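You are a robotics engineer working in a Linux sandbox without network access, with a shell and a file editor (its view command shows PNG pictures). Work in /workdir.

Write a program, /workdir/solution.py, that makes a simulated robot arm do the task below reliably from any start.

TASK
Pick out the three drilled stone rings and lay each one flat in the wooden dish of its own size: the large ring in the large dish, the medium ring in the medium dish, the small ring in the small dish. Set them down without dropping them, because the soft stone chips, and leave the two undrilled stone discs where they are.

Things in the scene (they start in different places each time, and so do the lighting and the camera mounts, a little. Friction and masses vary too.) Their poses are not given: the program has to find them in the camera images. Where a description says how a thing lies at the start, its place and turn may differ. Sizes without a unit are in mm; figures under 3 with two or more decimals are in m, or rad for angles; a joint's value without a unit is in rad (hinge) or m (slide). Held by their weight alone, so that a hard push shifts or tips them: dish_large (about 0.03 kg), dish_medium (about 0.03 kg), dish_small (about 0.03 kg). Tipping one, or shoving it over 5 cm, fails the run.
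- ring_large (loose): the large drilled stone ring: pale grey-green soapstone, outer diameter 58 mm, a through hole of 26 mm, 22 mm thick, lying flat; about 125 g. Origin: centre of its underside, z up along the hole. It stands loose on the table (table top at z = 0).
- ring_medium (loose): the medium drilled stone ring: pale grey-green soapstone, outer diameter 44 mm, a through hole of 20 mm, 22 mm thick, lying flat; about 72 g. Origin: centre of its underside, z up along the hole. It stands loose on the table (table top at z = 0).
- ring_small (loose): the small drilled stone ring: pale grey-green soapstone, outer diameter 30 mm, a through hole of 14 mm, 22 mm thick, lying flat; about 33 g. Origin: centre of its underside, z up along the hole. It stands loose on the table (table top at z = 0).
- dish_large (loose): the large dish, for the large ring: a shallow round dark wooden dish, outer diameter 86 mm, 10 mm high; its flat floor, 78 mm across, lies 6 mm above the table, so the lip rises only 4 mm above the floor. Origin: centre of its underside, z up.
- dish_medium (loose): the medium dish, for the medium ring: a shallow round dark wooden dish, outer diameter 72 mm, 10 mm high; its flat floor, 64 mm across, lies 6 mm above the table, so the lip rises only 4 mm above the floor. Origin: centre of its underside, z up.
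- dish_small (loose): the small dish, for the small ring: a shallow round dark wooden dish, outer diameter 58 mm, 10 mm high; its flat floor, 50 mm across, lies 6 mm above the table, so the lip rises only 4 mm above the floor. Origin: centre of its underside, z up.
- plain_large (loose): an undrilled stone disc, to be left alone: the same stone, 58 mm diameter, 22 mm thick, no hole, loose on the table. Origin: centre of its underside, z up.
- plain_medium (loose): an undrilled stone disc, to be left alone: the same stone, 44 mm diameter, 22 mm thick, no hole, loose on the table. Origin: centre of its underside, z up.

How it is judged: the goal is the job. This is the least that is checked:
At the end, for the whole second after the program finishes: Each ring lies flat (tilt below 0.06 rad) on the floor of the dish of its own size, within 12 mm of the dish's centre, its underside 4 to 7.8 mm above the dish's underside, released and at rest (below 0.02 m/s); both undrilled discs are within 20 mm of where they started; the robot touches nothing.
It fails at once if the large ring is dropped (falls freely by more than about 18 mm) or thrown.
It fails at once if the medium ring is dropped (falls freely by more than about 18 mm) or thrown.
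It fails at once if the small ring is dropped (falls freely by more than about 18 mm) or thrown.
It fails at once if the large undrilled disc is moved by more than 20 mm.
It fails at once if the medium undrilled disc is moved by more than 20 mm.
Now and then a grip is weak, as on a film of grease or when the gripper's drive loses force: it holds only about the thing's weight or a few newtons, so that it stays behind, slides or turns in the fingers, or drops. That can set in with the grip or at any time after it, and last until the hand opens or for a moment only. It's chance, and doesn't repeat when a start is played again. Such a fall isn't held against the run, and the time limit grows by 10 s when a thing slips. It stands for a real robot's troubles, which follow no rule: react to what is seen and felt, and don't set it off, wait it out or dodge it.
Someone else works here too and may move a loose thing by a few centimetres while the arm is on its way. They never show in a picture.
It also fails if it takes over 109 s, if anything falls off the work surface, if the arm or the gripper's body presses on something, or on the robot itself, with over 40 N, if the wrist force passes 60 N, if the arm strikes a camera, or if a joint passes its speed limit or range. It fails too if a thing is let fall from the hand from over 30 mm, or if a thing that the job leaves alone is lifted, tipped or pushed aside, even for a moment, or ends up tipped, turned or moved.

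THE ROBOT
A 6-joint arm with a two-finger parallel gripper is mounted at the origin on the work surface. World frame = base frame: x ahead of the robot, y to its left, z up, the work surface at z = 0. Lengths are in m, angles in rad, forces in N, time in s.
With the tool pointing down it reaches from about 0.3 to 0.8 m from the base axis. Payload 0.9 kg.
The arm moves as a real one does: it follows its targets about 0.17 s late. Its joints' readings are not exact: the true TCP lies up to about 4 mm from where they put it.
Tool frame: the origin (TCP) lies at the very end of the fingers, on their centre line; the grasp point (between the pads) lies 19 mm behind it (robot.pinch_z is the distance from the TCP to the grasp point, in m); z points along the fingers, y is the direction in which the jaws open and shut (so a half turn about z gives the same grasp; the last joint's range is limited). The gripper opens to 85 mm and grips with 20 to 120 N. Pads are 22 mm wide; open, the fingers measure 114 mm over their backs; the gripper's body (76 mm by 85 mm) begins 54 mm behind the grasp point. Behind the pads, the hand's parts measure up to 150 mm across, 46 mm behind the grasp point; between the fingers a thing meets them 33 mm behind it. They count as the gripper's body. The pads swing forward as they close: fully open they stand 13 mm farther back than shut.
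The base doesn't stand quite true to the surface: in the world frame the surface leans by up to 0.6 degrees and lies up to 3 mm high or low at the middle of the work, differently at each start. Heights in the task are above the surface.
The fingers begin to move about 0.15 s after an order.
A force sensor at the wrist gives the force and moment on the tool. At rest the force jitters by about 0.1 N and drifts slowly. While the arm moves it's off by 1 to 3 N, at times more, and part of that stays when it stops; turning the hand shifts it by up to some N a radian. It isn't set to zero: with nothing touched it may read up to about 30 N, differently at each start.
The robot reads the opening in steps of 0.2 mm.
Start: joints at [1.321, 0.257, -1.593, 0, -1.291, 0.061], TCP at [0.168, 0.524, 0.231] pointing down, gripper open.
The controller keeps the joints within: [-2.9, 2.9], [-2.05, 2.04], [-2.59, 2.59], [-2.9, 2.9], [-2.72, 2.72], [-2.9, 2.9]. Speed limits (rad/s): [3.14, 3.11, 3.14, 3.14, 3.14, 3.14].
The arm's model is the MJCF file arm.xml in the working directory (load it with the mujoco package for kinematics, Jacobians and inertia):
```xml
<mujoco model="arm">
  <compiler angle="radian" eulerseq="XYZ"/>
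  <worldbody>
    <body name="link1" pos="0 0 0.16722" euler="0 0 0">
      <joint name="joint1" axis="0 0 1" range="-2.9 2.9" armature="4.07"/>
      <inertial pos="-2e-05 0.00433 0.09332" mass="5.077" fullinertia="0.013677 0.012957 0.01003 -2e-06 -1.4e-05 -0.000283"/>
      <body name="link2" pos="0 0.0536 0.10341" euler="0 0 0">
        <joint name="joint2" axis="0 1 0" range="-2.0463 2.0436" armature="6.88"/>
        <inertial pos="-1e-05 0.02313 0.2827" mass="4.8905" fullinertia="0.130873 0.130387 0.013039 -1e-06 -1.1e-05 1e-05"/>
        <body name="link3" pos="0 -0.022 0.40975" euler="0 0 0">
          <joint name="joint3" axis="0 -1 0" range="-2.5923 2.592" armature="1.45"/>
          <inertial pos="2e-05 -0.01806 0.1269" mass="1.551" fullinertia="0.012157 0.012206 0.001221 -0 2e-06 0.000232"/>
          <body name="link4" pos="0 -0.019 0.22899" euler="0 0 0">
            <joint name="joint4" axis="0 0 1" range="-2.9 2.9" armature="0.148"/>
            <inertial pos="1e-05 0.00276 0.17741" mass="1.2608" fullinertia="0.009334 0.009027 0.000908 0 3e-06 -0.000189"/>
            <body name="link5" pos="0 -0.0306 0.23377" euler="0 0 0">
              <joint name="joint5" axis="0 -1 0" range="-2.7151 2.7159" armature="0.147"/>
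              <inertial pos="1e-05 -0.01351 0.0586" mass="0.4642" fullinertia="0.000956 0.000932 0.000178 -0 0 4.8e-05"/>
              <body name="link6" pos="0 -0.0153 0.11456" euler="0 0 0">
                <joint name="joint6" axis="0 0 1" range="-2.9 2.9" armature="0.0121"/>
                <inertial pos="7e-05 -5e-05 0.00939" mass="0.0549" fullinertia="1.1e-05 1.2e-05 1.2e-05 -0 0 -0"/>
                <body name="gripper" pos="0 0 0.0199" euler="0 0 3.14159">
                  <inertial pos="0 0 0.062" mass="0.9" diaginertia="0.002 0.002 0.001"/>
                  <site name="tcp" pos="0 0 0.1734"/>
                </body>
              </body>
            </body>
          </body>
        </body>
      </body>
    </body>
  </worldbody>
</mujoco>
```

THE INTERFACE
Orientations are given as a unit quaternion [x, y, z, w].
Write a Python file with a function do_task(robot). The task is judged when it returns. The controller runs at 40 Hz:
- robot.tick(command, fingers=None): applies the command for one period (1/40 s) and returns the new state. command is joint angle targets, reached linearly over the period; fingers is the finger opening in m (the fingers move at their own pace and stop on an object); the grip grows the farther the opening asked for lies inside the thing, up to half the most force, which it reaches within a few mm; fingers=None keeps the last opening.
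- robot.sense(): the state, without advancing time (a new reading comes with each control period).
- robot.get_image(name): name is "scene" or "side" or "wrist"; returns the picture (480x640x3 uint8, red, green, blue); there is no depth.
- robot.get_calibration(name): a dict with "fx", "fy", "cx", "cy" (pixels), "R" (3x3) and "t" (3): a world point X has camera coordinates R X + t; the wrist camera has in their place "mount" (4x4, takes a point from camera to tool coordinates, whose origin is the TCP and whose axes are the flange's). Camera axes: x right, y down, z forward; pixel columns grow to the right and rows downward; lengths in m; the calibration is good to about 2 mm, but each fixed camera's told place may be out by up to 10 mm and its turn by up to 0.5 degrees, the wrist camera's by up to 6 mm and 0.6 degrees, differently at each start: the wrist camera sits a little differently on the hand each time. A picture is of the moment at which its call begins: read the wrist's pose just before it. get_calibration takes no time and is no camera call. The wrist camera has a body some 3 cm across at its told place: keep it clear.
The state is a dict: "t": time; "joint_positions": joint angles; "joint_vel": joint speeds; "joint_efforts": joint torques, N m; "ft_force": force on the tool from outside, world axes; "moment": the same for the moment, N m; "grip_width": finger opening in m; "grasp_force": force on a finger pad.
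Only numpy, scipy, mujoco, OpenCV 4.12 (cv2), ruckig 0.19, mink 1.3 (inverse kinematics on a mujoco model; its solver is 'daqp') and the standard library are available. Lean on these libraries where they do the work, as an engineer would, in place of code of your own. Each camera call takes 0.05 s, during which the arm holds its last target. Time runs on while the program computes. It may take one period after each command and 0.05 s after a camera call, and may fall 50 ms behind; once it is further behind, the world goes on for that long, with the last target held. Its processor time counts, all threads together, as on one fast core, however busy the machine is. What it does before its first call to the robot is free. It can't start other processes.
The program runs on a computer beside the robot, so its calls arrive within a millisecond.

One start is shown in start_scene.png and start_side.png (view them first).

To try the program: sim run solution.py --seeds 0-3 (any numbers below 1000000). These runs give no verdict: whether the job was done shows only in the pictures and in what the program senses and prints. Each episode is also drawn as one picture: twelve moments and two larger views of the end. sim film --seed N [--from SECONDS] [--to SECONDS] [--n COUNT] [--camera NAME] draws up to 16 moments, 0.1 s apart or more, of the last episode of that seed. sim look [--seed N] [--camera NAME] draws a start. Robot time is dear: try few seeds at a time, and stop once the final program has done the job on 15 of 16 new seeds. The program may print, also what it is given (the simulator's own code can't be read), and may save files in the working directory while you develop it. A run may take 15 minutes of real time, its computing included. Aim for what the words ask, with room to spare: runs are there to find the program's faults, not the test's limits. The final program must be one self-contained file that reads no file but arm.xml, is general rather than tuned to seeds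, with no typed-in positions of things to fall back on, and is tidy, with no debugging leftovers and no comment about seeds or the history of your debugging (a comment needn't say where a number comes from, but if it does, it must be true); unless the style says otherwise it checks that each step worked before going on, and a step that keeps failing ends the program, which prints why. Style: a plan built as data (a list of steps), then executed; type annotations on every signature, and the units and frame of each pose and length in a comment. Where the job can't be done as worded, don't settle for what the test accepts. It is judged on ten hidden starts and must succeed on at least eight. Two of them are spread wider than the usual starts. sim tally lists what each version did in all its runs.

View /workdir/start_scene.png

View /workdir/start_side.png

```bash
cd /workdir; ls -la; sim --help; cat arm.xml | head -5; python -V; nproc
```

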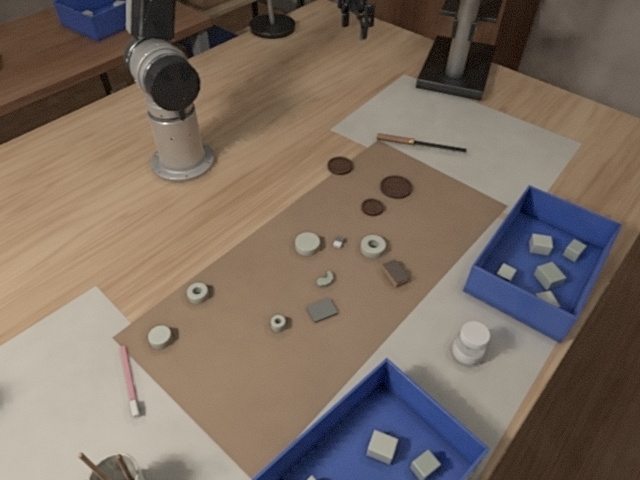

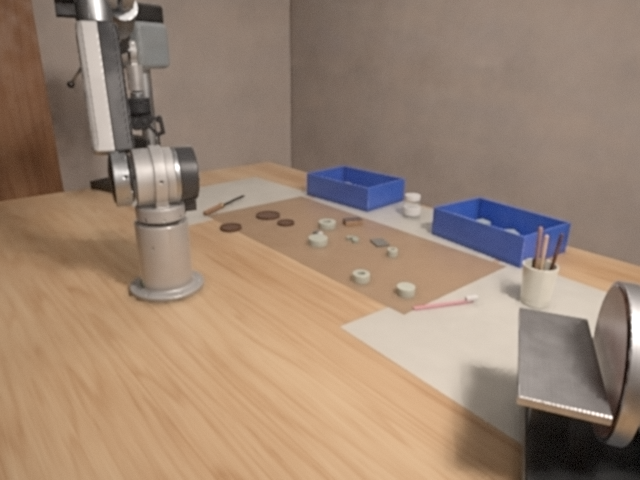

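```text
total 772
drwxr-xr-x  3 agent agent   4096 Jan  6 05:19 .
drwxr-xr-x 23 root  root    4096 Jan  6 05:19 ..
-rw-r--r--  1 agent agent   2078 Jan  1  1970 arm.xml
drwxr-xr-x  2 agent agent   4096 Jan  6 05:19 pics
-rw-r--r--  1 agent agent 413463 Jan  1  1970 start_scene.png
-rw-r--r--  1 agent agent 358881 Jan  1  1970 start_side.png
usage: sim [-h] {run,look,film,tally} ...

positional arguments:
  {run,look,film,tally}

options:
  -h, --help            show this help message and exit
<mujoco model="arm">
  <compiler angle="radian" eulerseq="XYZ"/>
  <worldbody>
    <body name="link1" pos="0 0 0.16722" euler="0 0 0">
      <joint name="joint1" axis="0 0 1" range="-2.9 2.9" armature="4.07"/>
Python 3.13.15
4
```

```bash
cd /workdir; for c in run look film tally; do sim $c --help; done; ls pics; sim tally; for s in 1 2 3 4; do sim look --seed $s --camera scene; done; sim look --seed 1 --camera wrist
```

```text
usage: sim run [-h] [--seeds SEEDS] [--film] program

positional arguments:
  program

options:
  -h, --help     show this help message and exit
  --seeds SEEDS
  --film
usage: sim look [-h] [--seed SEED] [--camera CAMERA]

options:
  -h, --help       show this help message and exit
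  --seed SEED
  --camera CAMERA
usage: sim film [-h] [--seed SEED] [--from START] [--to STOP] [--n N]
                [--camera CAMERA]

options:
  -h, --help       show this help message and exit
  --seed SEED
  --from START
  --to STOP
  --n N
  --camera CAMERA
usage: sim tally [-h] [program]

positional arguments:
  program

options:
  -h, --help  show this help message and exit
no runs yet
picture: /workdir/pics/look_1.png
picture: /workdir/pics/look_2.png
picture: /workdir/pics/look_3.png
picture: /workdir/pics/look_4.png
picture: /workdir/pics/look_5.png
```

```bash
cd /workdir; python -c "
import cv2,numpy as np
im=[cv2.imread(f'pics/look_{i}.png') for i in range(1,6)]
print([i.shape for i in im])
cv2.imwrite('m.png',np.vstack([np.hstack(im[:2]),np.hstack(im[2:4])]))"
```

View /workdir/m.png

View /workdir/pics/look_5.png

```text
[(480, 640, 3), (480, 640, 3), (480, 640, 3), (480, 640, 3), (480, 640, 3)]
```

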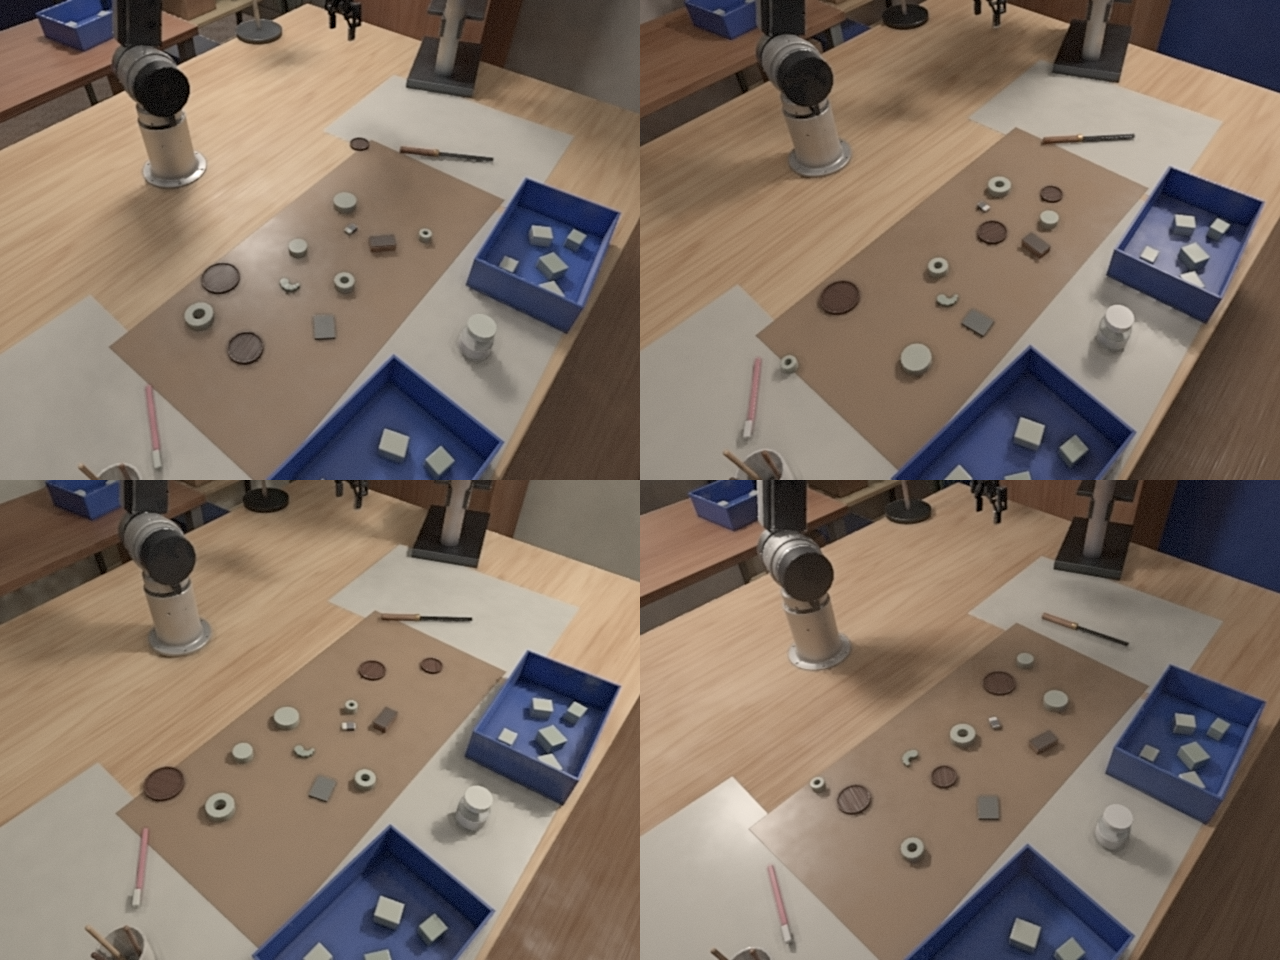

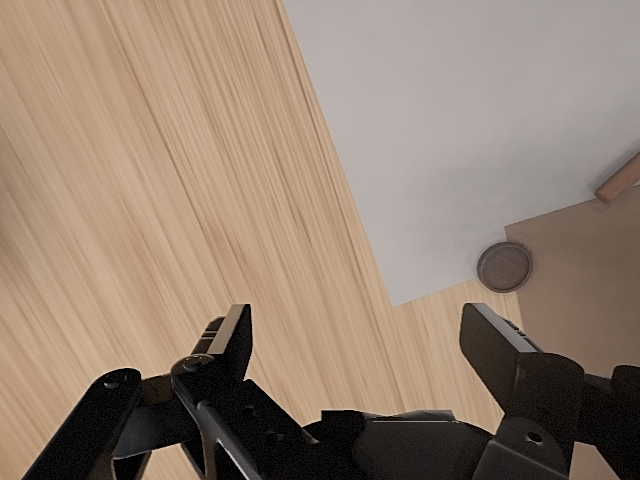

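```bash
cd /workdir; mkdir -p dev; cat > dev/probe.py <<'E'
import numpy as np, mujoco, pickle, time
from scipy.spatial.transform import Rotation as Ro
m=mujoco.MjModel.from_xml_path('arm.xml'); d=mujoco.MjData(m)
def fk(q):
    d.qpos[:]=q; mujoco.mj_kinematics(m,d); mujoco.mj_comPos(m,d)
    return d.site_xpos[0].copy(), d.site_xmat[0].reshape(3,3).copy()
def ik(p,R,q):
    q=q.copy()
    for _ in range(30):
        a,b=fk(q); e=np.r_[p-a,Ro.from_matrix(R@b.T).as_rotvec()]
        if np.abs(e).max()<1e-6:break
        J=np.zeros((6,6)); mujoco.mj_jacSite(m,d,J[:3],J[3:],0)
        q+=np.linalg.solve(J.T@J+1e-6*np.eye(6),J.T@e)
    return q
def do_task(r):
    np.set_printoptions(precision=4,suppress=True)
    s=r.sense(); print(s, r.pinch_z)
    cal={n:r.get_calibration(n) for n in('scene','side','wrist')}; print(cal)
    q=np.array(s['joint_positions']); p,R0=fk(q); print(p,R0)
    yaw0=np.arctan2(R0[1,0],R0[0,0]); print('yaw',yaw0)
    D={'cal':cal,'shots':[],'log':[]}
    def shot(n='wrist'):
        s=r.sense(); D['shots'].append((n,s,fk(s['joint_positions']),r.get_image(n)))
    shot('scene');shot('side');shot()
    st={'q':q,'p':p,'y':0.}
    base=yaw0-1.321+0.061
    st['y']=yaw0
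    def Rd(y): return Ro.from_euler('z',y).as_matrix()@np.diag([1,-1,-1])
    def go(p,y,T,f=None):
        p=np.array(p);n=int(T*40)
        for i in range(1,n+21):
            u=min(i/n,1);u=u**3*(10-15*u+6*u*u)
            st['q']=ik(st['p']+u*(p-st['p']),Rd(st['y']+u*(y-st['y'])),st['q'])
            D['log'].append((st['q'].copy(),r.tick(st['q'],f)))
        st['p']=p;st['y']=y
    for yy in(0.28,0,-0.28):
        go([0.45,yy,0.25],base,1.5); shot(); print(st['q'])
    go([0.45,0,0.12],base,1.5); shot()
    for f in(0.058,0.044,0.03,0.0):
        go([0.45,0,0.12],base,.3,f); shot()
    go([0.45,0,0.12],base+1.2,1.3,0.085); shot()
    go([0.45,0,0.12],base-1.2,2,0.085); shot();shot('scene')
    pickle.dump(D,open('dev/probe.pkl','wb'))
E
sim run dev/probe.py --seeds 2
```

```text
seed 2: ran (17.5 s)
  peaks (forces smoothed over 0.04 s; joint_speed as a share of its limit): {'wrist_N': 0.85, 'joint_speed': 0.68}
  printed:
    {'t': 0.0, 'joint_positions': array([ 1.3207,  0.2577, -1.5939,  0.0001, -1.2911,  0.0606]), 'joint_vel': array([-0.001 , -0.0012,  0.0019,  0.0006,  0.0008, -0.0021]), 'joint_efforts': array([  0.0274, -20.8892,  16.6679,  -0.5711,  -0.0253,  -0.0053]), 'ft_force': array([ -0.4428,  -4.0754, -16.2343]), 'moment': array([ 0.1327,  0.2257, -0.0592]), 'grasp_force': 0.0, 'grip_width': 0.085455} 0.0187
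    {'scene': {'fx': 505.074232046279, 'fy': 505.074232046279, 'cx': 321.93091645826877, 'cy': 236.6158934211814, 'R': array([[ 0.7672,  0.6414, -0.0083],
           [ 0.4699, -0.5707, -0.6735],
           [-0.4367,  0.5128, -0.7392]]), 't': array([-0.3965, -0.2148,  1.3945])}, 'side': {'fx': 490.4623293021757, 'fy': 490.4623293021757, 'cx': 318.2987361904391, 'cy': 232.9167382208607, 'R': array([[ 0.744 , -0.6682,  0.0079],
           [-0.2231, -0.2596, -0.9396],
           [ 0.6299,  0.6973, -0.3422]]), 't': array([-0.3836,  0.1566,  1.165 ])}, 'wrist': {'fx': 348.41609028290804, 'fy': 348.41609028290804, 'cx': 315.80447437684967, 'cy': 241.4725096926243, 'mount': array([[ 0.001 , -0.9626, -0.2708,  0.0692],
           [ 1.    ,  0.0009,  0.0005, -0.021 ],
           [-0.0002, -0.2708,  0.9626, -0.1426],
           [ 0.    ,  0.    ,  0.    ,  1.    ]])}}
    [0.1681 0.5234 0.2307] [[ 0.3058  0.9521 -0.0004]
     [ 0.9521 -0.3058 -0.0011]
     [-0.0011 -0.     -1.    ]]
    yaw 1.2599888567869448
    [ 0.6195  0.198  -1.6229  0.     -1.3207  0.6195]
    [ 0.0741  0.0061 -1.8326 -0.     -1.3029  0.0741]
    [-0.4937  0.198  -1.6229 -0.     -1.3207 -0.4937]
seed 2 drawn, picture: /workdir/pics/film_1_2.png
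1 run
```

```bash
cd /workdir; python -c "
import cv2,numpy as np,pickle
np.set_printoptions(precision=4,suppress=True)
D=pickle.load(open('dev/probe.pkl','rb'))
im=[s[3][...,::-1] for s in D['shots']]
print(len(im))
for s in D['shots']: print(s[0],s[2][0],s[1]['grip_width'],s[1]['ft_force'])
for n in ('scene','side'): print(-D['cal'][n]['R'].T@D['cal'][n]['t'])
cv2.imwrite('m.png',np.vstack([np.hstack(im[3:5]),np.hstack(im[5:7])]))
cv2.imwrite('m2.png',np.vstack([np.hstack(im[7:10]),np.hstack(im[10:13])]))
L=D['log']
for i in range(80,160,5): print(L[i][0]-L[i][1]['joint_positions'],L[i][1]['ft_force'])
print([l[1]['grip_width'] for l in L[320:460:2]])
"
```

View /workdir/m.png

View /workdir/m2.png

```text
14
scene [0.1681 0.5234 0.2307] 0.085455 [ -0.4428  -4.0754 -16.2343]
side [0.1681 0.5234 0.2307] 0.085455 [ -0.4514  -4.0428 -16.2935]
wrist [0.1681 0.5234 0.2308] 0.085455 [ -0.4123  -4.1086 -16.3207]
wrist [0.4497 0.2804 0.2501] 0.085455 [ -1.118   -4.7139 -16.5722]
wrist [0.45   0.0004 0.25  ] 0.085455 [ -1.1164  -4.4471 -15.8026]
wrist [ 0.4501 -0.2796  0.2501] 0.085455 [ -0.9301  -4.4781 -16.1802]
wrist [ 0.4501 -0.0003  0.1202] 0.085455 [ -0.9955  -4.5217 -16.0068]
wrist [0.45 0.   0.12] 0.058025 [ -0.7752  -4.8156 -16.1721]
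wrist [0.45   0.0001 0.12  ] 0.044099 [ -0.9058  -4.7337 -16.0978]
wrist [0.4501 0.     0.12  ] 0.029962000000000003 [ -0.8561  -4.8367 -16.1926]
wrist [0.4501 0.     0.12  ] 0.0 [ -0.9073  -4.8335 -16.1701]
wrist [0.4501 0.     0.12  ] 0.085033 [ -0.6122  -4.5245 -16.1773]
wrist [0.4499 0.     0.1199] 0.085033 [ -1.6417  -3.9394 -16.0496]
scene [0.4499 0.     0.1199] 0.085033 [ -1.5973  -3.963  -16.0914]
[ 1.014  -0.5833  0.8828]
[-0.4135 -1.028   0.5488]
[-0.0007  0.0003  0.0002 -0.0001 -0.0002 -0.    ] [ -1.1522  -4.5255 -16.3824]
[-0.0038 -0.0028 -0.0034 -0.0001  0.0004 -0.0037] [ -1.2049  -4.2993 -16.2913]
[-0.0167 -0.0156 -0.0183 -0.0001  0.0026 -0.0169] [ -1.1186  -4.1406 -16.288 ]
[-0.0374 -0.0326 -0.0349 -0.0001  0.0065 -0.0365] [ -0.8264  -3.8822 -16.1044]
[-0.0617 -0.0431 -0.0468 -0.0002  0.0077 -0.0602] [ -0.1834  -3.2265 -16.8382]
[-0.0854 -0.0482 -0.0528 -0.      0.0071 -0.084 ] [ -1.6329  -3.5258 -16.4758]
[-0.104  -0.046  -0.0495 -0.0001  0.0057 -0.1027] [ -0.6993  -4.6111 -16.0839]
[-0.1121 -0.0364 -0.0389 -0.0001  0.0042 -0.1113] [ -0.642   -4.0446 -16.6224]
[-0.1063 -0.0233 -0.0252 -0.0001  0.0032 -0.1067] [ -0.6814  -5.2748 -16.3932]
[-0.0869 -0.0117 -0.0134 -0.      0.0027 -0.0888] [ -0.1955  -5.6013 -15.704 ]
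[-0.0585 -0.0044 -0.0057 -0.0001  0.0025 -0.0618] [ -1.5439  -5.0576 -16.2456]
[-0.0288 -0.0012 -0.0022 -0.0001  0.0024 -0.033 ] [ -0.9611  -5.2917 -15.7689]
[-0.0086 -0.0005 -0.0009 -0.0001  0.0014 -0.0118] [ -1.2962  -5.1611 -16.0736]
[-0.0025 -0.0003 -0.0004 -0.0001  0.0007 -0.0034] [ -1.2145  -4.3647 -15.6852]
[-0.0015 -0.0001 -0.0002 -0.0001  0.0004 -0.0009] [ -1.0724  -4.3085 -15.8691]
[-0.0011 -0.     -0.0001 -0.      0.0003 -0.0002] [ -0.9278  -4.5104 -15.965 ]
[0.085455, 0.085455, 0.085455, 0.082923, 0.07659300000000001, 0.069841, 0.062667, 0.058236, 0.058025, 0.058025, 0.058025, 0.058025, 0.058025, 0.058025, 0.058025, 0.058025, 0.058025, 0.058025, 0.058025, 0.055493, 0.048530000000000004, 0.044099, 0.044099, 0.044099, 0.044099, 0.044099, 0.044099, 0.044099, 0.044099, 0.044099, 0.044099, 0.044099, 0.044099, 0.044099, 0.044099, 0.041567, 0.034393, 0.030173000000000002, 0.029962000000000003, 0.029962000000000003, 0.029962000000000003, 0.029962000000000003, 0.029962000000000003, 0.029962000000000003, 0.029962000000000003, 0.029962000000000003, 0.029962000000000003, 0.029962000000000003, 0.029962000000000003, 0.029962000000000003, 0.029962000000000003, 0.027641000000000002, 0.020467, 0.012871, 0.005486, 0.000211, 0.0, 0.0, 0.0, 0.0, 0.0, 0.0, 0.0, 0.0, 0.0, 0.0, 0.0, 0.002532, 0.009495, 0.017091000000000002]
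```

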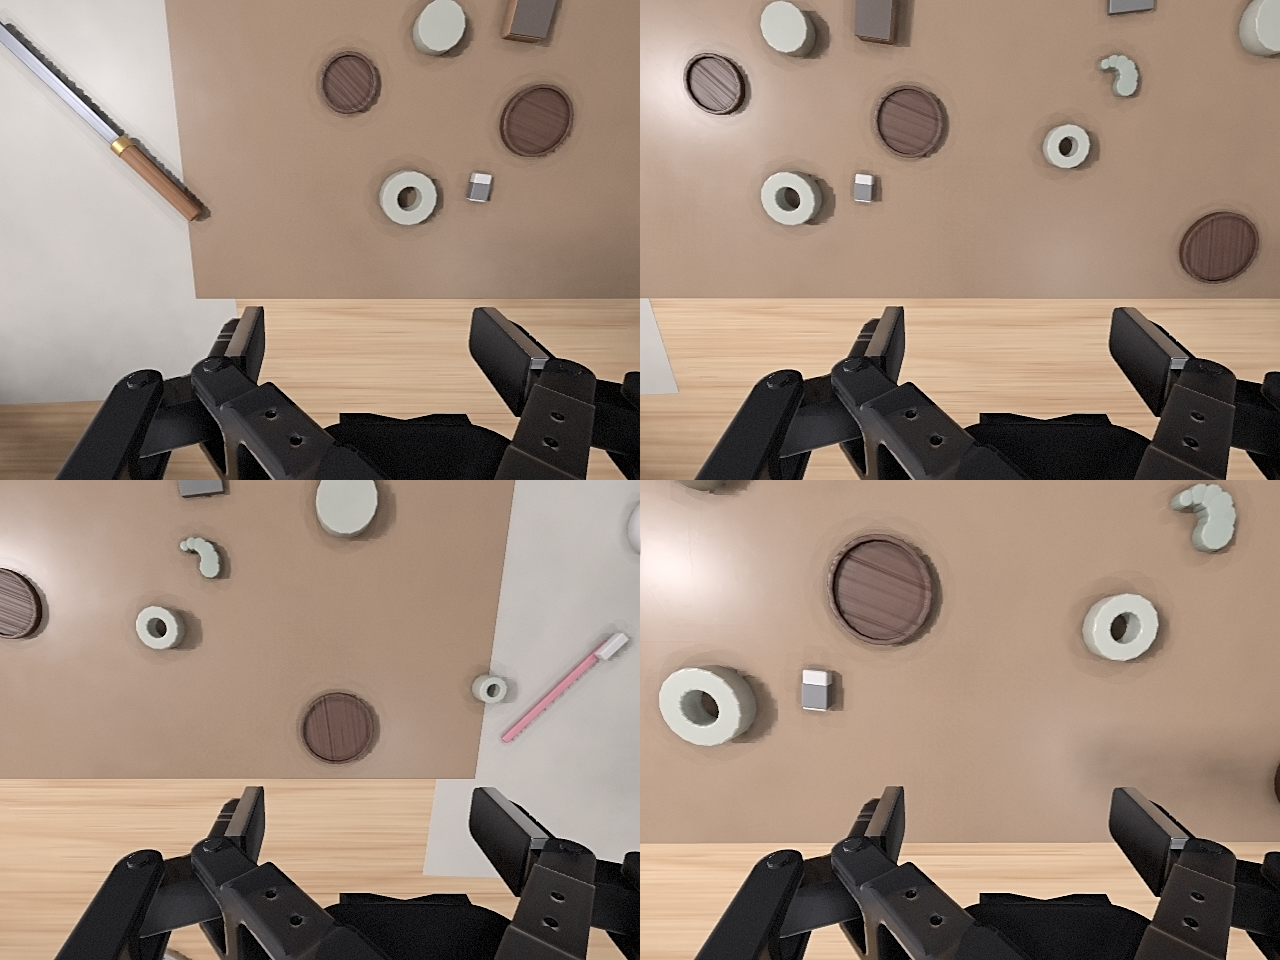

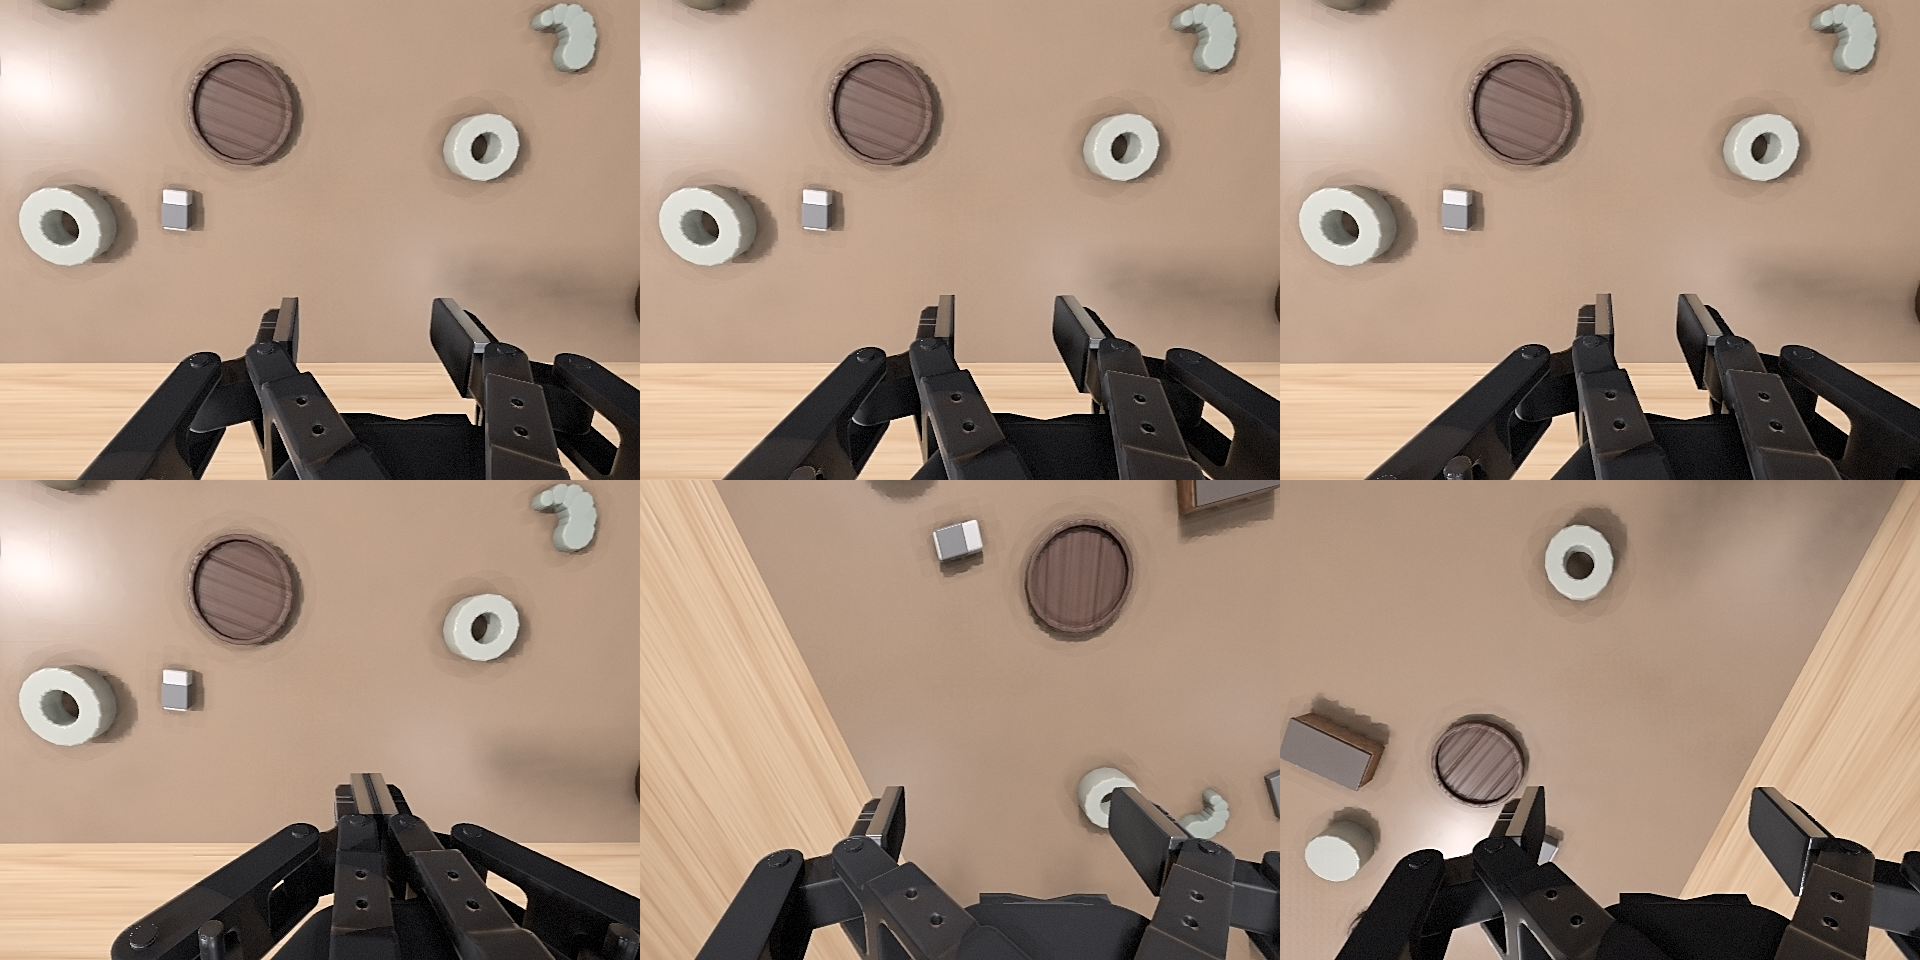

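```bash
cd /workdir; python -c "
import cv2,numpy as np,pickle
np.set_printoptions(precision=3,suppress=True)
D=pickle.load(open('dev/probe.pkl','rb'))
im=[s[3][...,::-1] for s in D['shots']]
def c(i,x,y,h=70): return cv2.resize(cv2.getRectSubPix(np.ascontiguousarray(im[i]),(2*h,2*h),(x,y)),(420,420),interpolation=cv2.INTER_CUBIC)
cv2.imwrite('m.png',np.vstack([np.hstack([c(6,70,225),c(6,243,110),c(6,482,147)]),np.hstack([c(5,490,210,35),c(4,75,85,45),c(12,200,280)])]))
for i,x,y in[(5,480,208),(5,540,260),(5,450,200),(6,40,220),(6,243,110),(4,75,85),(4,40,40),(6,400,50),(6,600,420),(5,346,25)]: print(im[i][y-1:y+2,x-1:x+2].mean((0,1))[::-1])
k=D['cal']['scene']
def bp(u,v,z=0):
    o=-k['R'].T@k['t']; r=k['R'].T@[(u-k['cx'])/k['fx'],(v-k['cy'])/k['fy'],1]; return o+r*(z-o[2])/r[2]
for n,u,v in[('mat',375,128),('mat',117,335),('mat',507,187),('ring',148,364),('bin',470,280),('bin',390,385),('jar',475,340),('press',413,72),('press',480,80),('cup',125,500),('dish1',360,144),('ring',275,358),('dish',411,194)]: print(n,bp(u,v))
"
for s in 5 6 7 8 9 10 11 12 13 14 15 16; do sim look --seed $s --camera scene; done >/dev/null;  python -c "
import cv2,numpy as np
im=[cv2.imread(f'pics/look_{i}.png')[90:440,60:560] for i in range(6,18)]
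cv2.imwrite('m2.png',np.vstack([np.hstack(im[i:i+4]) for i in (0,4,8)]))"
```

View /workdir/m.png

View /workdir/m2.png

```text
[193.667 191.    181.778]
[196.667 190.222 186.111]
[168.111 141.556 121.444]
[183.111 183.444 175.333]
[125.     99.556  91.667]
[149.667 132.889 129.889]
[210.556 191.333 180.667]
[184.333 155.667 133.889]
[23.222 22.111 23.556]
[185.556 185.333 178.222]
mat [0.336 0.459 0.   ]
mat [ 0.346 -0.439  0.   ]
mat [0.751 0.466 0.   ]
ring [ 0.447 -0.439  0.   ]
bin [0.825 0.136 0.   ]
bin [ 0.83  -0.177  0.   ]
jar [0.906 0.009 0.   ]
press [0.249 0.796 0.   ]
press [0.447 0.892 0.   ]
cup [ 0.615 -0.612  0.   ]
dish1 [0.348 0.37  0.   ]
ring [ 0.627 -0.273  0.   ]
dish [ 0.574  0.287 -0.   ]
```

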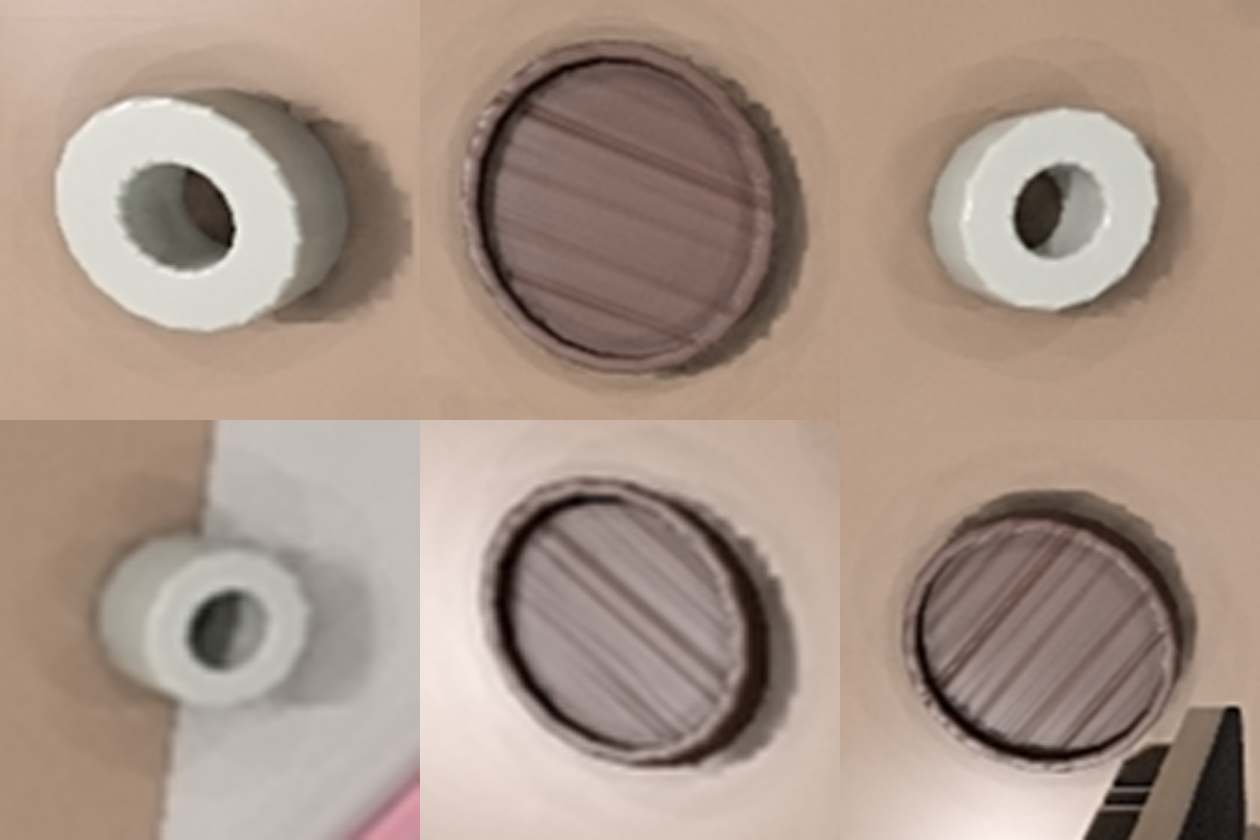

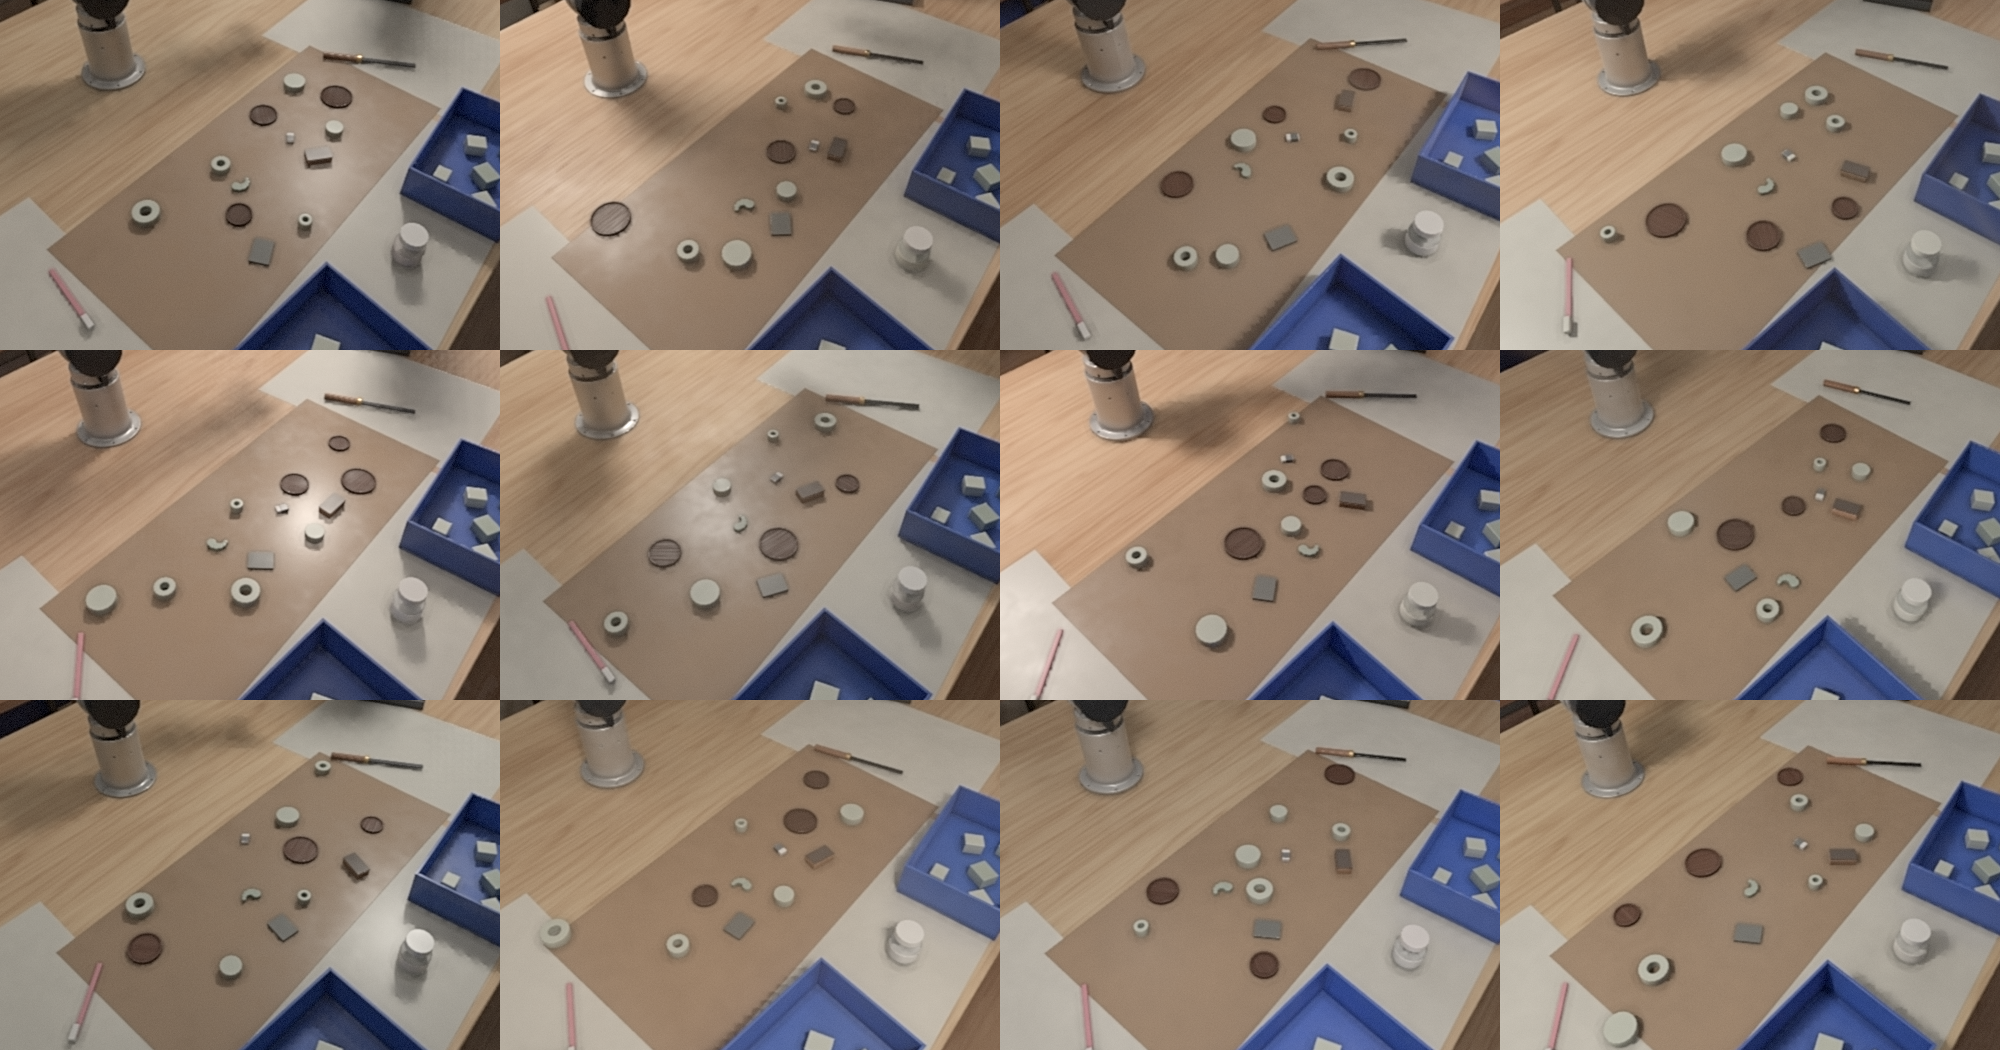

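```bash
cd /workdir; cat > dev/vis.py <<'E'
from __future__ import annotations
from dataclasses import dataclass, field, replace
from functools import cache
import cv2, numpy as np
from scipy.spatial.transform import Rotation
Array=np.ndarray
@dataclass(frozen=True)
class Shape:
    name:str; outer:float; inner:float; height:float; floor:float=0.0
RINGS=(Shape("large ring",.029,.013,.022),Shape("medium ring",.022,.010,.022),Shape("small ring",.015,.007,.022))
DISHES=(Shape("large dish",.043,.039,.010,.006),Shape("medium dish",.036,.032,.010,.006),Shape("small dish",.029,.025,.010,.006))
DISCS=(Shape("large disc",.029,0,.022),Shape("medium disc",.022,0,.022))
def set_back(w): return 0.0572-np.sqrt(0.0575**2-(w/2-0.0055)**2)
def project(K,T,X):
    c=(X-T[:3,3])@T[:3,:3]; return (c@K.T)[...,:2]/c[...,2:]
def hand_mask(K,mount,w):
    m=np.full((480,640),255,np.uint8); tip=-set_back(w)
    def box(x,y0,y1,z0,z1): return np.array([[a,b,c] for a in(-x,x) for b in(y0,y1) for c in(z0,z1)])
    parts=[box(.022,-.075,.075,-.09,-.072)]
    for s in(-1,1):
        parts.append(box(.0125,s*(w/2-.001),s*(w/2+.010),tip+.001,tip-.04))
        parts.append(np.vstack([box(.016,s*(w/2),s*(w/2+.035),tip-.035,tip-.05),box(.021,s*.008,s*.075,-.09,-.09)]))
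    for p in parts: cv2.fillConvexPoly(m,cv2.convexHull(project(K,mount,p).astype(np.int32)),0)
    return m
def rectify(img,mask,K,T,centre,half,cell=.001):
    n=int(half/cell)
    P=K@np.linalg.inv(T)[:3]
    H=P@np.array([[cell,0,centre[0]-n*cell],[0,cell,centre[1]-n*cell],[0,0,centre[2]],[0,0,1]])
    f=cv2.INTER_LINEAR|cv2.WARP_INVERSE_MAP
    return cv2.warpPerspective(img,H,(2*n+1,)*2,flags=f,borderMode=cv2.BORDER_REPLICATE),cv2.warpPerspective(mask,H,(2*n+1,)*2,flags=f)==255
@cache
def kernel(r):
    n=int(r+4); y,x=np.mgrid[-n:n+1,-n:n+1]; w=np.exp(-.5*((np.hypot(x,y)-r)/.8)**2); w/=w.sum(); a=2*np.arctan2(y,x)
    return [k.astype(np.float32) for k in(w*np.cos(a),w*np.sin(a),w)]
def field_(top,valid,eps=3.):
    t=cv2.GaussianBlur(top.astype(np.float32),(0,0),.7)
    gx=cv2.Sobel(t,-1,1,0,scale=1/8);gy=cv2.Sobel(t,-1,0,1,scale=1/8)
    o=np.ones((1,3))/3
    xx=cv2.transform(gx*gx,o);yy=cv2.transform(gy*gy,o);xy=cv2.transform(gx*gy,o)
    n=valid/(xx+yy+eps**2)
    return (xx-yy)*n,2*xy*n,(xx+yy)*n
def circ(F,r):
    k=kernel(r); return cv2.filter2D(F[0],-1,k[0],borderType=0)+cv2.filter2D(F[1],-1,k[1],borderType=0)
if __name__=='__main__':
    import pickle,time
    from scipy.ndimage import maximum_filter
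    D=pickle.load(open('dev/probe.pkl','rb'));c=D['cal']['wrist'];K=np.array([[c['fx'],0,c['cx']],[0,c['fy'],c['cy']],[0,0,1]])
    out=[]
    for i in(3,4,5,6,9,12):
        n,s,(p,R),img=D['shots'][i];T=np.eye(4);T[:3,:3]=R;T[:3,3]=p;T=T@c['mount']
        m=hand_mask(K,c['mount'],s['grip_width']);o=img[...,::-1].copy();o[m==0]=o[m==0]//2+np.uint8([0,80,0]);out.append(o)
        print('--',i);t0=time.time()
        for grp in(RINGS+DISCS,DISHES):
            ce=np.array([p[0],p[1],grp[0].height]);top,v=rectify(img,m,K,T,ce,.3);F=field_(top,v)
            for sh in grp:
                a=circ(F,round(sh.outer*990,1)); b=circ(F,round(sh.inner*1000,1)) if sh.inner else a
                sc=np.minimum(a,b)*.5+(a+b)/4
                pk=np.argwhere((sc==cv2.dilate(sc,np.ones((21,21))))&(sc>.33))
                print(sh.name,[(int(x-300+ce[0]*1000),int(y-300+ce[1]*1000),round(float(a[y,x]),2),round(float(b[y,x]),2)) for y,x in pk])
        print(time.time()-t0)
    cv2.imwrite('m.png',np.vstack([np.hstack(out[:3]),np.hstack(out[3:])]))
E
python dev/vis.py
```

View /workdir/m.png

```text
-- 3
large ring [(462, 202, 0.93, 0.91)]
medium ring []
small ring [(463, 201, 0.61, 0.35)]
large disc [(542, 80, 0.62, 0.62), (618, 182, 0.51, 0.51), (462, 202, 0.93, 0.93), (574, 266, 0.83, 0.83)]
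medium disc [(537, 95, 0.36, 0.36), (632, 98, 0.4, 0.4), (626, 183, 0.81, 0.81), (463, 193, 0.5, 0.5), (468, 209, 0.52, 0.52), (578, 268, 0.55, 0.55)]
large dish [(538, 72, 0.37, 0.72)]
medium dish [(541, 74, 0.82, 0.67), (461, 196, 0.57, 0.73), (575, 269, 0.36, 0.73)]
small dish [(546, 69, 0.5, 0.34), (530, 78, 0.39, 0.39), (624, 178, 0.5, 0.5), (459, 187, 0.44, 0.47), (466, 204, 0.41, 0.42), (577, 265, 0.75, 0.62)]
0.44864416122436523
-- 4
large ring [(514, -96, 0.44, 0.38), (624, 174, 0.42, 0.3), (461, 201, 0.91, 0.96)]
medium ring [(516, -93, 0.91, 0.92), (464, 194, 0.47, 0.48)]
small ring [(572, -146, 0.39, 0.41), (518, -89, 0.37, 0.62), (470, 119, 0.37, 0.34), (461, 197, 0.52, 0.4)]
large disc [(626, -274, 0.34, 0.34), (421, -265, 0.35, 0.35), (397, -260, 0.34, 0.34), (509, -97, 0.5, 0.5), (540, 72, 0.63, 0.63), (631, 91, 0.35, 0.35), (616, 179, 0.46, 0.46), (461, 180, 0.48, 0.48), (461, 200, 0.91, 0.91), (573, 257, 0.92, 0.92)]
medium disc [(626, -266, 0.38, 0.38), (582, -135, 0.42, 0.42), (516, -92, 0.91, 0.91), (525, 58, 0.33, 0.33), (536, 80, 0.42, 0.42), (630, 100, 0.35, 0.35), (617, 162, 0.47, 0.47), (623, 183, 0.86, 0.86), (457, 193, 0.52, 0.52), (457, 208, 0.48, 0.48), (574, 263, 0.6, 0.6)]
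large dish [(404, -273, 0.49, 0.51), (537, 70, 0.45, 0.66), (465, 195, 0.36, 0.36)]
medium dish [(405, -266, 0.36, 0.34), (539, 67, 0.76, 0.72), (631, 176, 0.33, 0.36), (460, 201, 0.51, 0.57), (580, 261, 0.48, 0.6)]
small dish [(578, -137, 0.34, 0.35), (517, -100, 0.48, 0.6), (543, 74, 0.49, 0.4), (528, 75, 0.41, 0.4), (625, 183, 0.41, 0.48), (462, 194, 0.41, 0.49), (576, 264, 0.87, 0.84)]
0.4465200901031494
-- 5
large ring [(520, -101, 0.42, 0.39)]
medium ring [(449, -446, 0.3, 0.51), (515, -95, 0.89, 0.96)]
small ring [(451, -449, 0.72, 0.86), (572, -154, 0.36, 0.42), (515, -100, 0.54, 0.6)]
large disc [(625, -305, 0.34, 0.34), (413, -299, 0.37, 0.37), (631, -286, 0.65, 0.65), (394, -275, 0.4, 0.4), (510, -101, 0.42, 0.42)]
medium disc [(446, -455, 0.37, 0.37), (459, -447, 0.36, 0.36), (444, -443, 0.34, 0.34), (624, -280, 0.35, 0.35), (581, -143, 0.4, 0.4), (515, -95, 0.89, 0.89)]
large dish [(404, -283, 0.71, 0.61)]
medium dish [(639, -286, 0.35, 0.47), (415, -279, 0.35, 0.35), (397, -275, 0.39, 0.39), (515, -102, 0.35, 0.36)]
small dish [(630, -286, 0.48, 0.36), (515, -93, 0.42, 0.62)]
0.4553871154785156
-- 6
large ring [(519, -93, 0.48, 0.34), (462, 202, 0.89, 0.94)]
medium ring [(517, -92, 0.89, 0.89), (464, 196, 0.36, 0.38)]
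small ring [(573, -140, 0.36, 0.36), (516, -86, 0.4, 0.45), (472, 118, 0.41, 0.33)]
large disc [(510, -92, 0.51, 0.51), (524, -91, 0.49, 0.49), (539, 73, 0.67, 0.67), (463, 179, 0.52, 0.52), (462, 202, 0.89, 0.89)]
medium disc [(579, -129, 0.43, 0.43), (517, -91, 0.89, 0.89), (526, 59, 0.36, 0.36), (534, 78, 0.43, 0.43), (458, 194, 0.48, 0.48)]
large dish [(537, 71, 0.44, 0.64), (458, 198, 0.4, 0.4)]
medium dish [(505, -96, 0.33, 0.33), (540, 68, 0.8, 0.76), (459, 190, 0.39, 0.48), (462, 206, 0.51, 0.5)]
small dish [(514, -97, 0.53, 0.69), (529, 75, 0.43, 0.39), (544, 75, 0.51, 0.43), (459, 181, 0.43, 0.31), (462, 198, 0.42, 0.4)]
0.4147779941558838
-- 9
large ring [(519, -93, 0.47, 0.34), (462, 202, 0.89, 0.94)]
medium ring [(517, -91, 0.9, 0.89), (463, 196, 0.39, 0.34)]
small ring [(573, -139, 0.36, 0.37), (518, -86, 0.37, 0.47), (472, 119, 0.41, 0.32)]
large disc [(510, -91, 0.51, 0.51), (524, -90, 0.49, 0.49), (539, 69, 0.68, 0.68), (463, 179, 0.52, 0.52), (462, 202, 0.89, 0.89)]
medium disc [(579, -129, 0.43, 0.43), (517, -91, 0.9, 0.9), (526, 59, 0.37, 0.37), (535, 79, 0.43, 0.43), (458, 195, 0.48, 0.48)]
large dish [(542, 71, 0.45, 0.67), (457, 198, 0.4, 0.4)]
medium dish [(505, -95, 0.33, 0.34), (539, 69, 0.81, 0.79), (459, 191, 0.39, 0.48), (462, 207, 0.5, 0.52)]
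small dish [(514, -96, 0.52, 0.7), (547, 75, 0.48, 0.44), (529, 76, 0.42, 0.41), (460, 181, 0.41, 0.32), (459, 198, 0.42, 0.42)]
0.3905620574951172
-- 12
large ring [(513, -80, 0.38, 0.41)]
medium ring [(517, -86, 0.91, 0.94)]
small ring [(522, -85, 0.37, 0.43), (542, 89, 0.34, 0.33)]
large disc [(517, -94, 0.53, 0.53), (544, 68, 0.6, 0.6)]
medium disc [(517, -86, 0.91, 0.91), (546, 55, 0.34, 0.34), (533, 56, 0.35, 0.35), (543, 79, 0.43, 0.43), (629, 101, 0.35, 0.35), (625, 191, 0.46, 0.46)]
large dish [(539, 77, 0.39, 0.47)]
medium dish [(541, 73, 0.71, 0.72), (645, 99, 0.36, 0.34)]
small dish [(516, -93, 0.49, 0.49), (542, 62, 0.41, 0.34), (545, 80, 0.46, 0.42)]
0.3511476516723633
```

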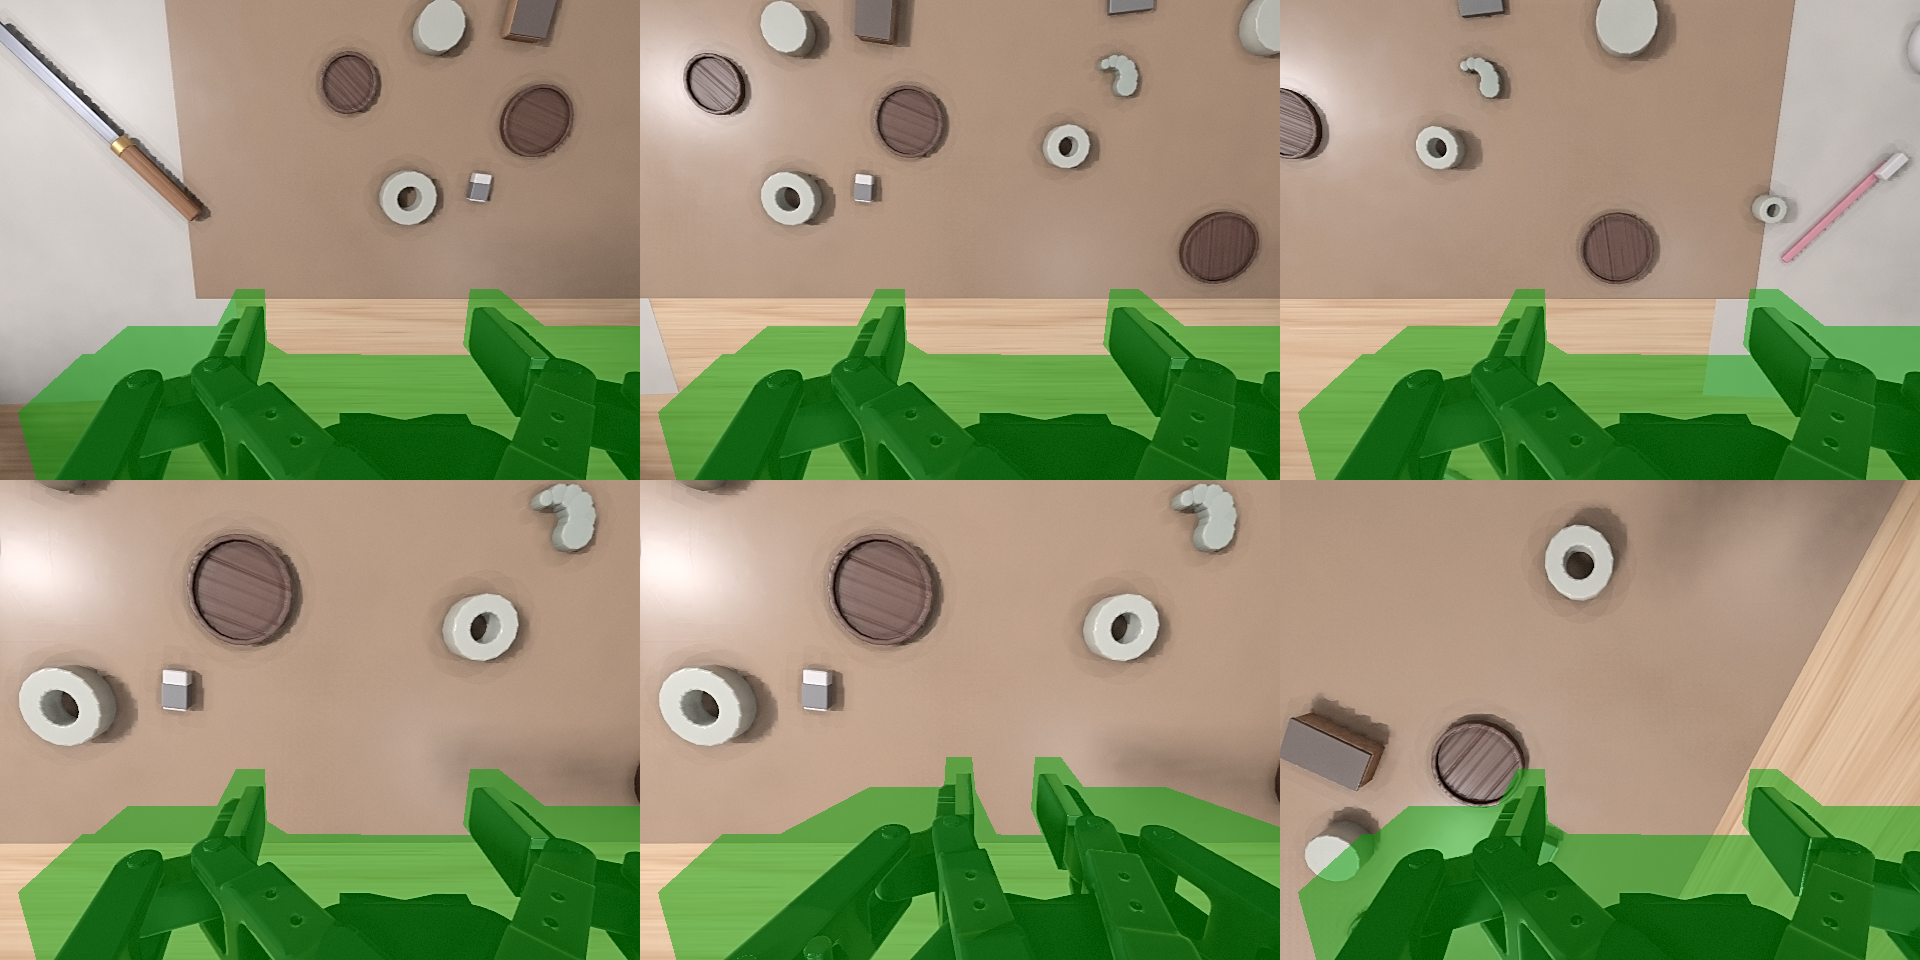

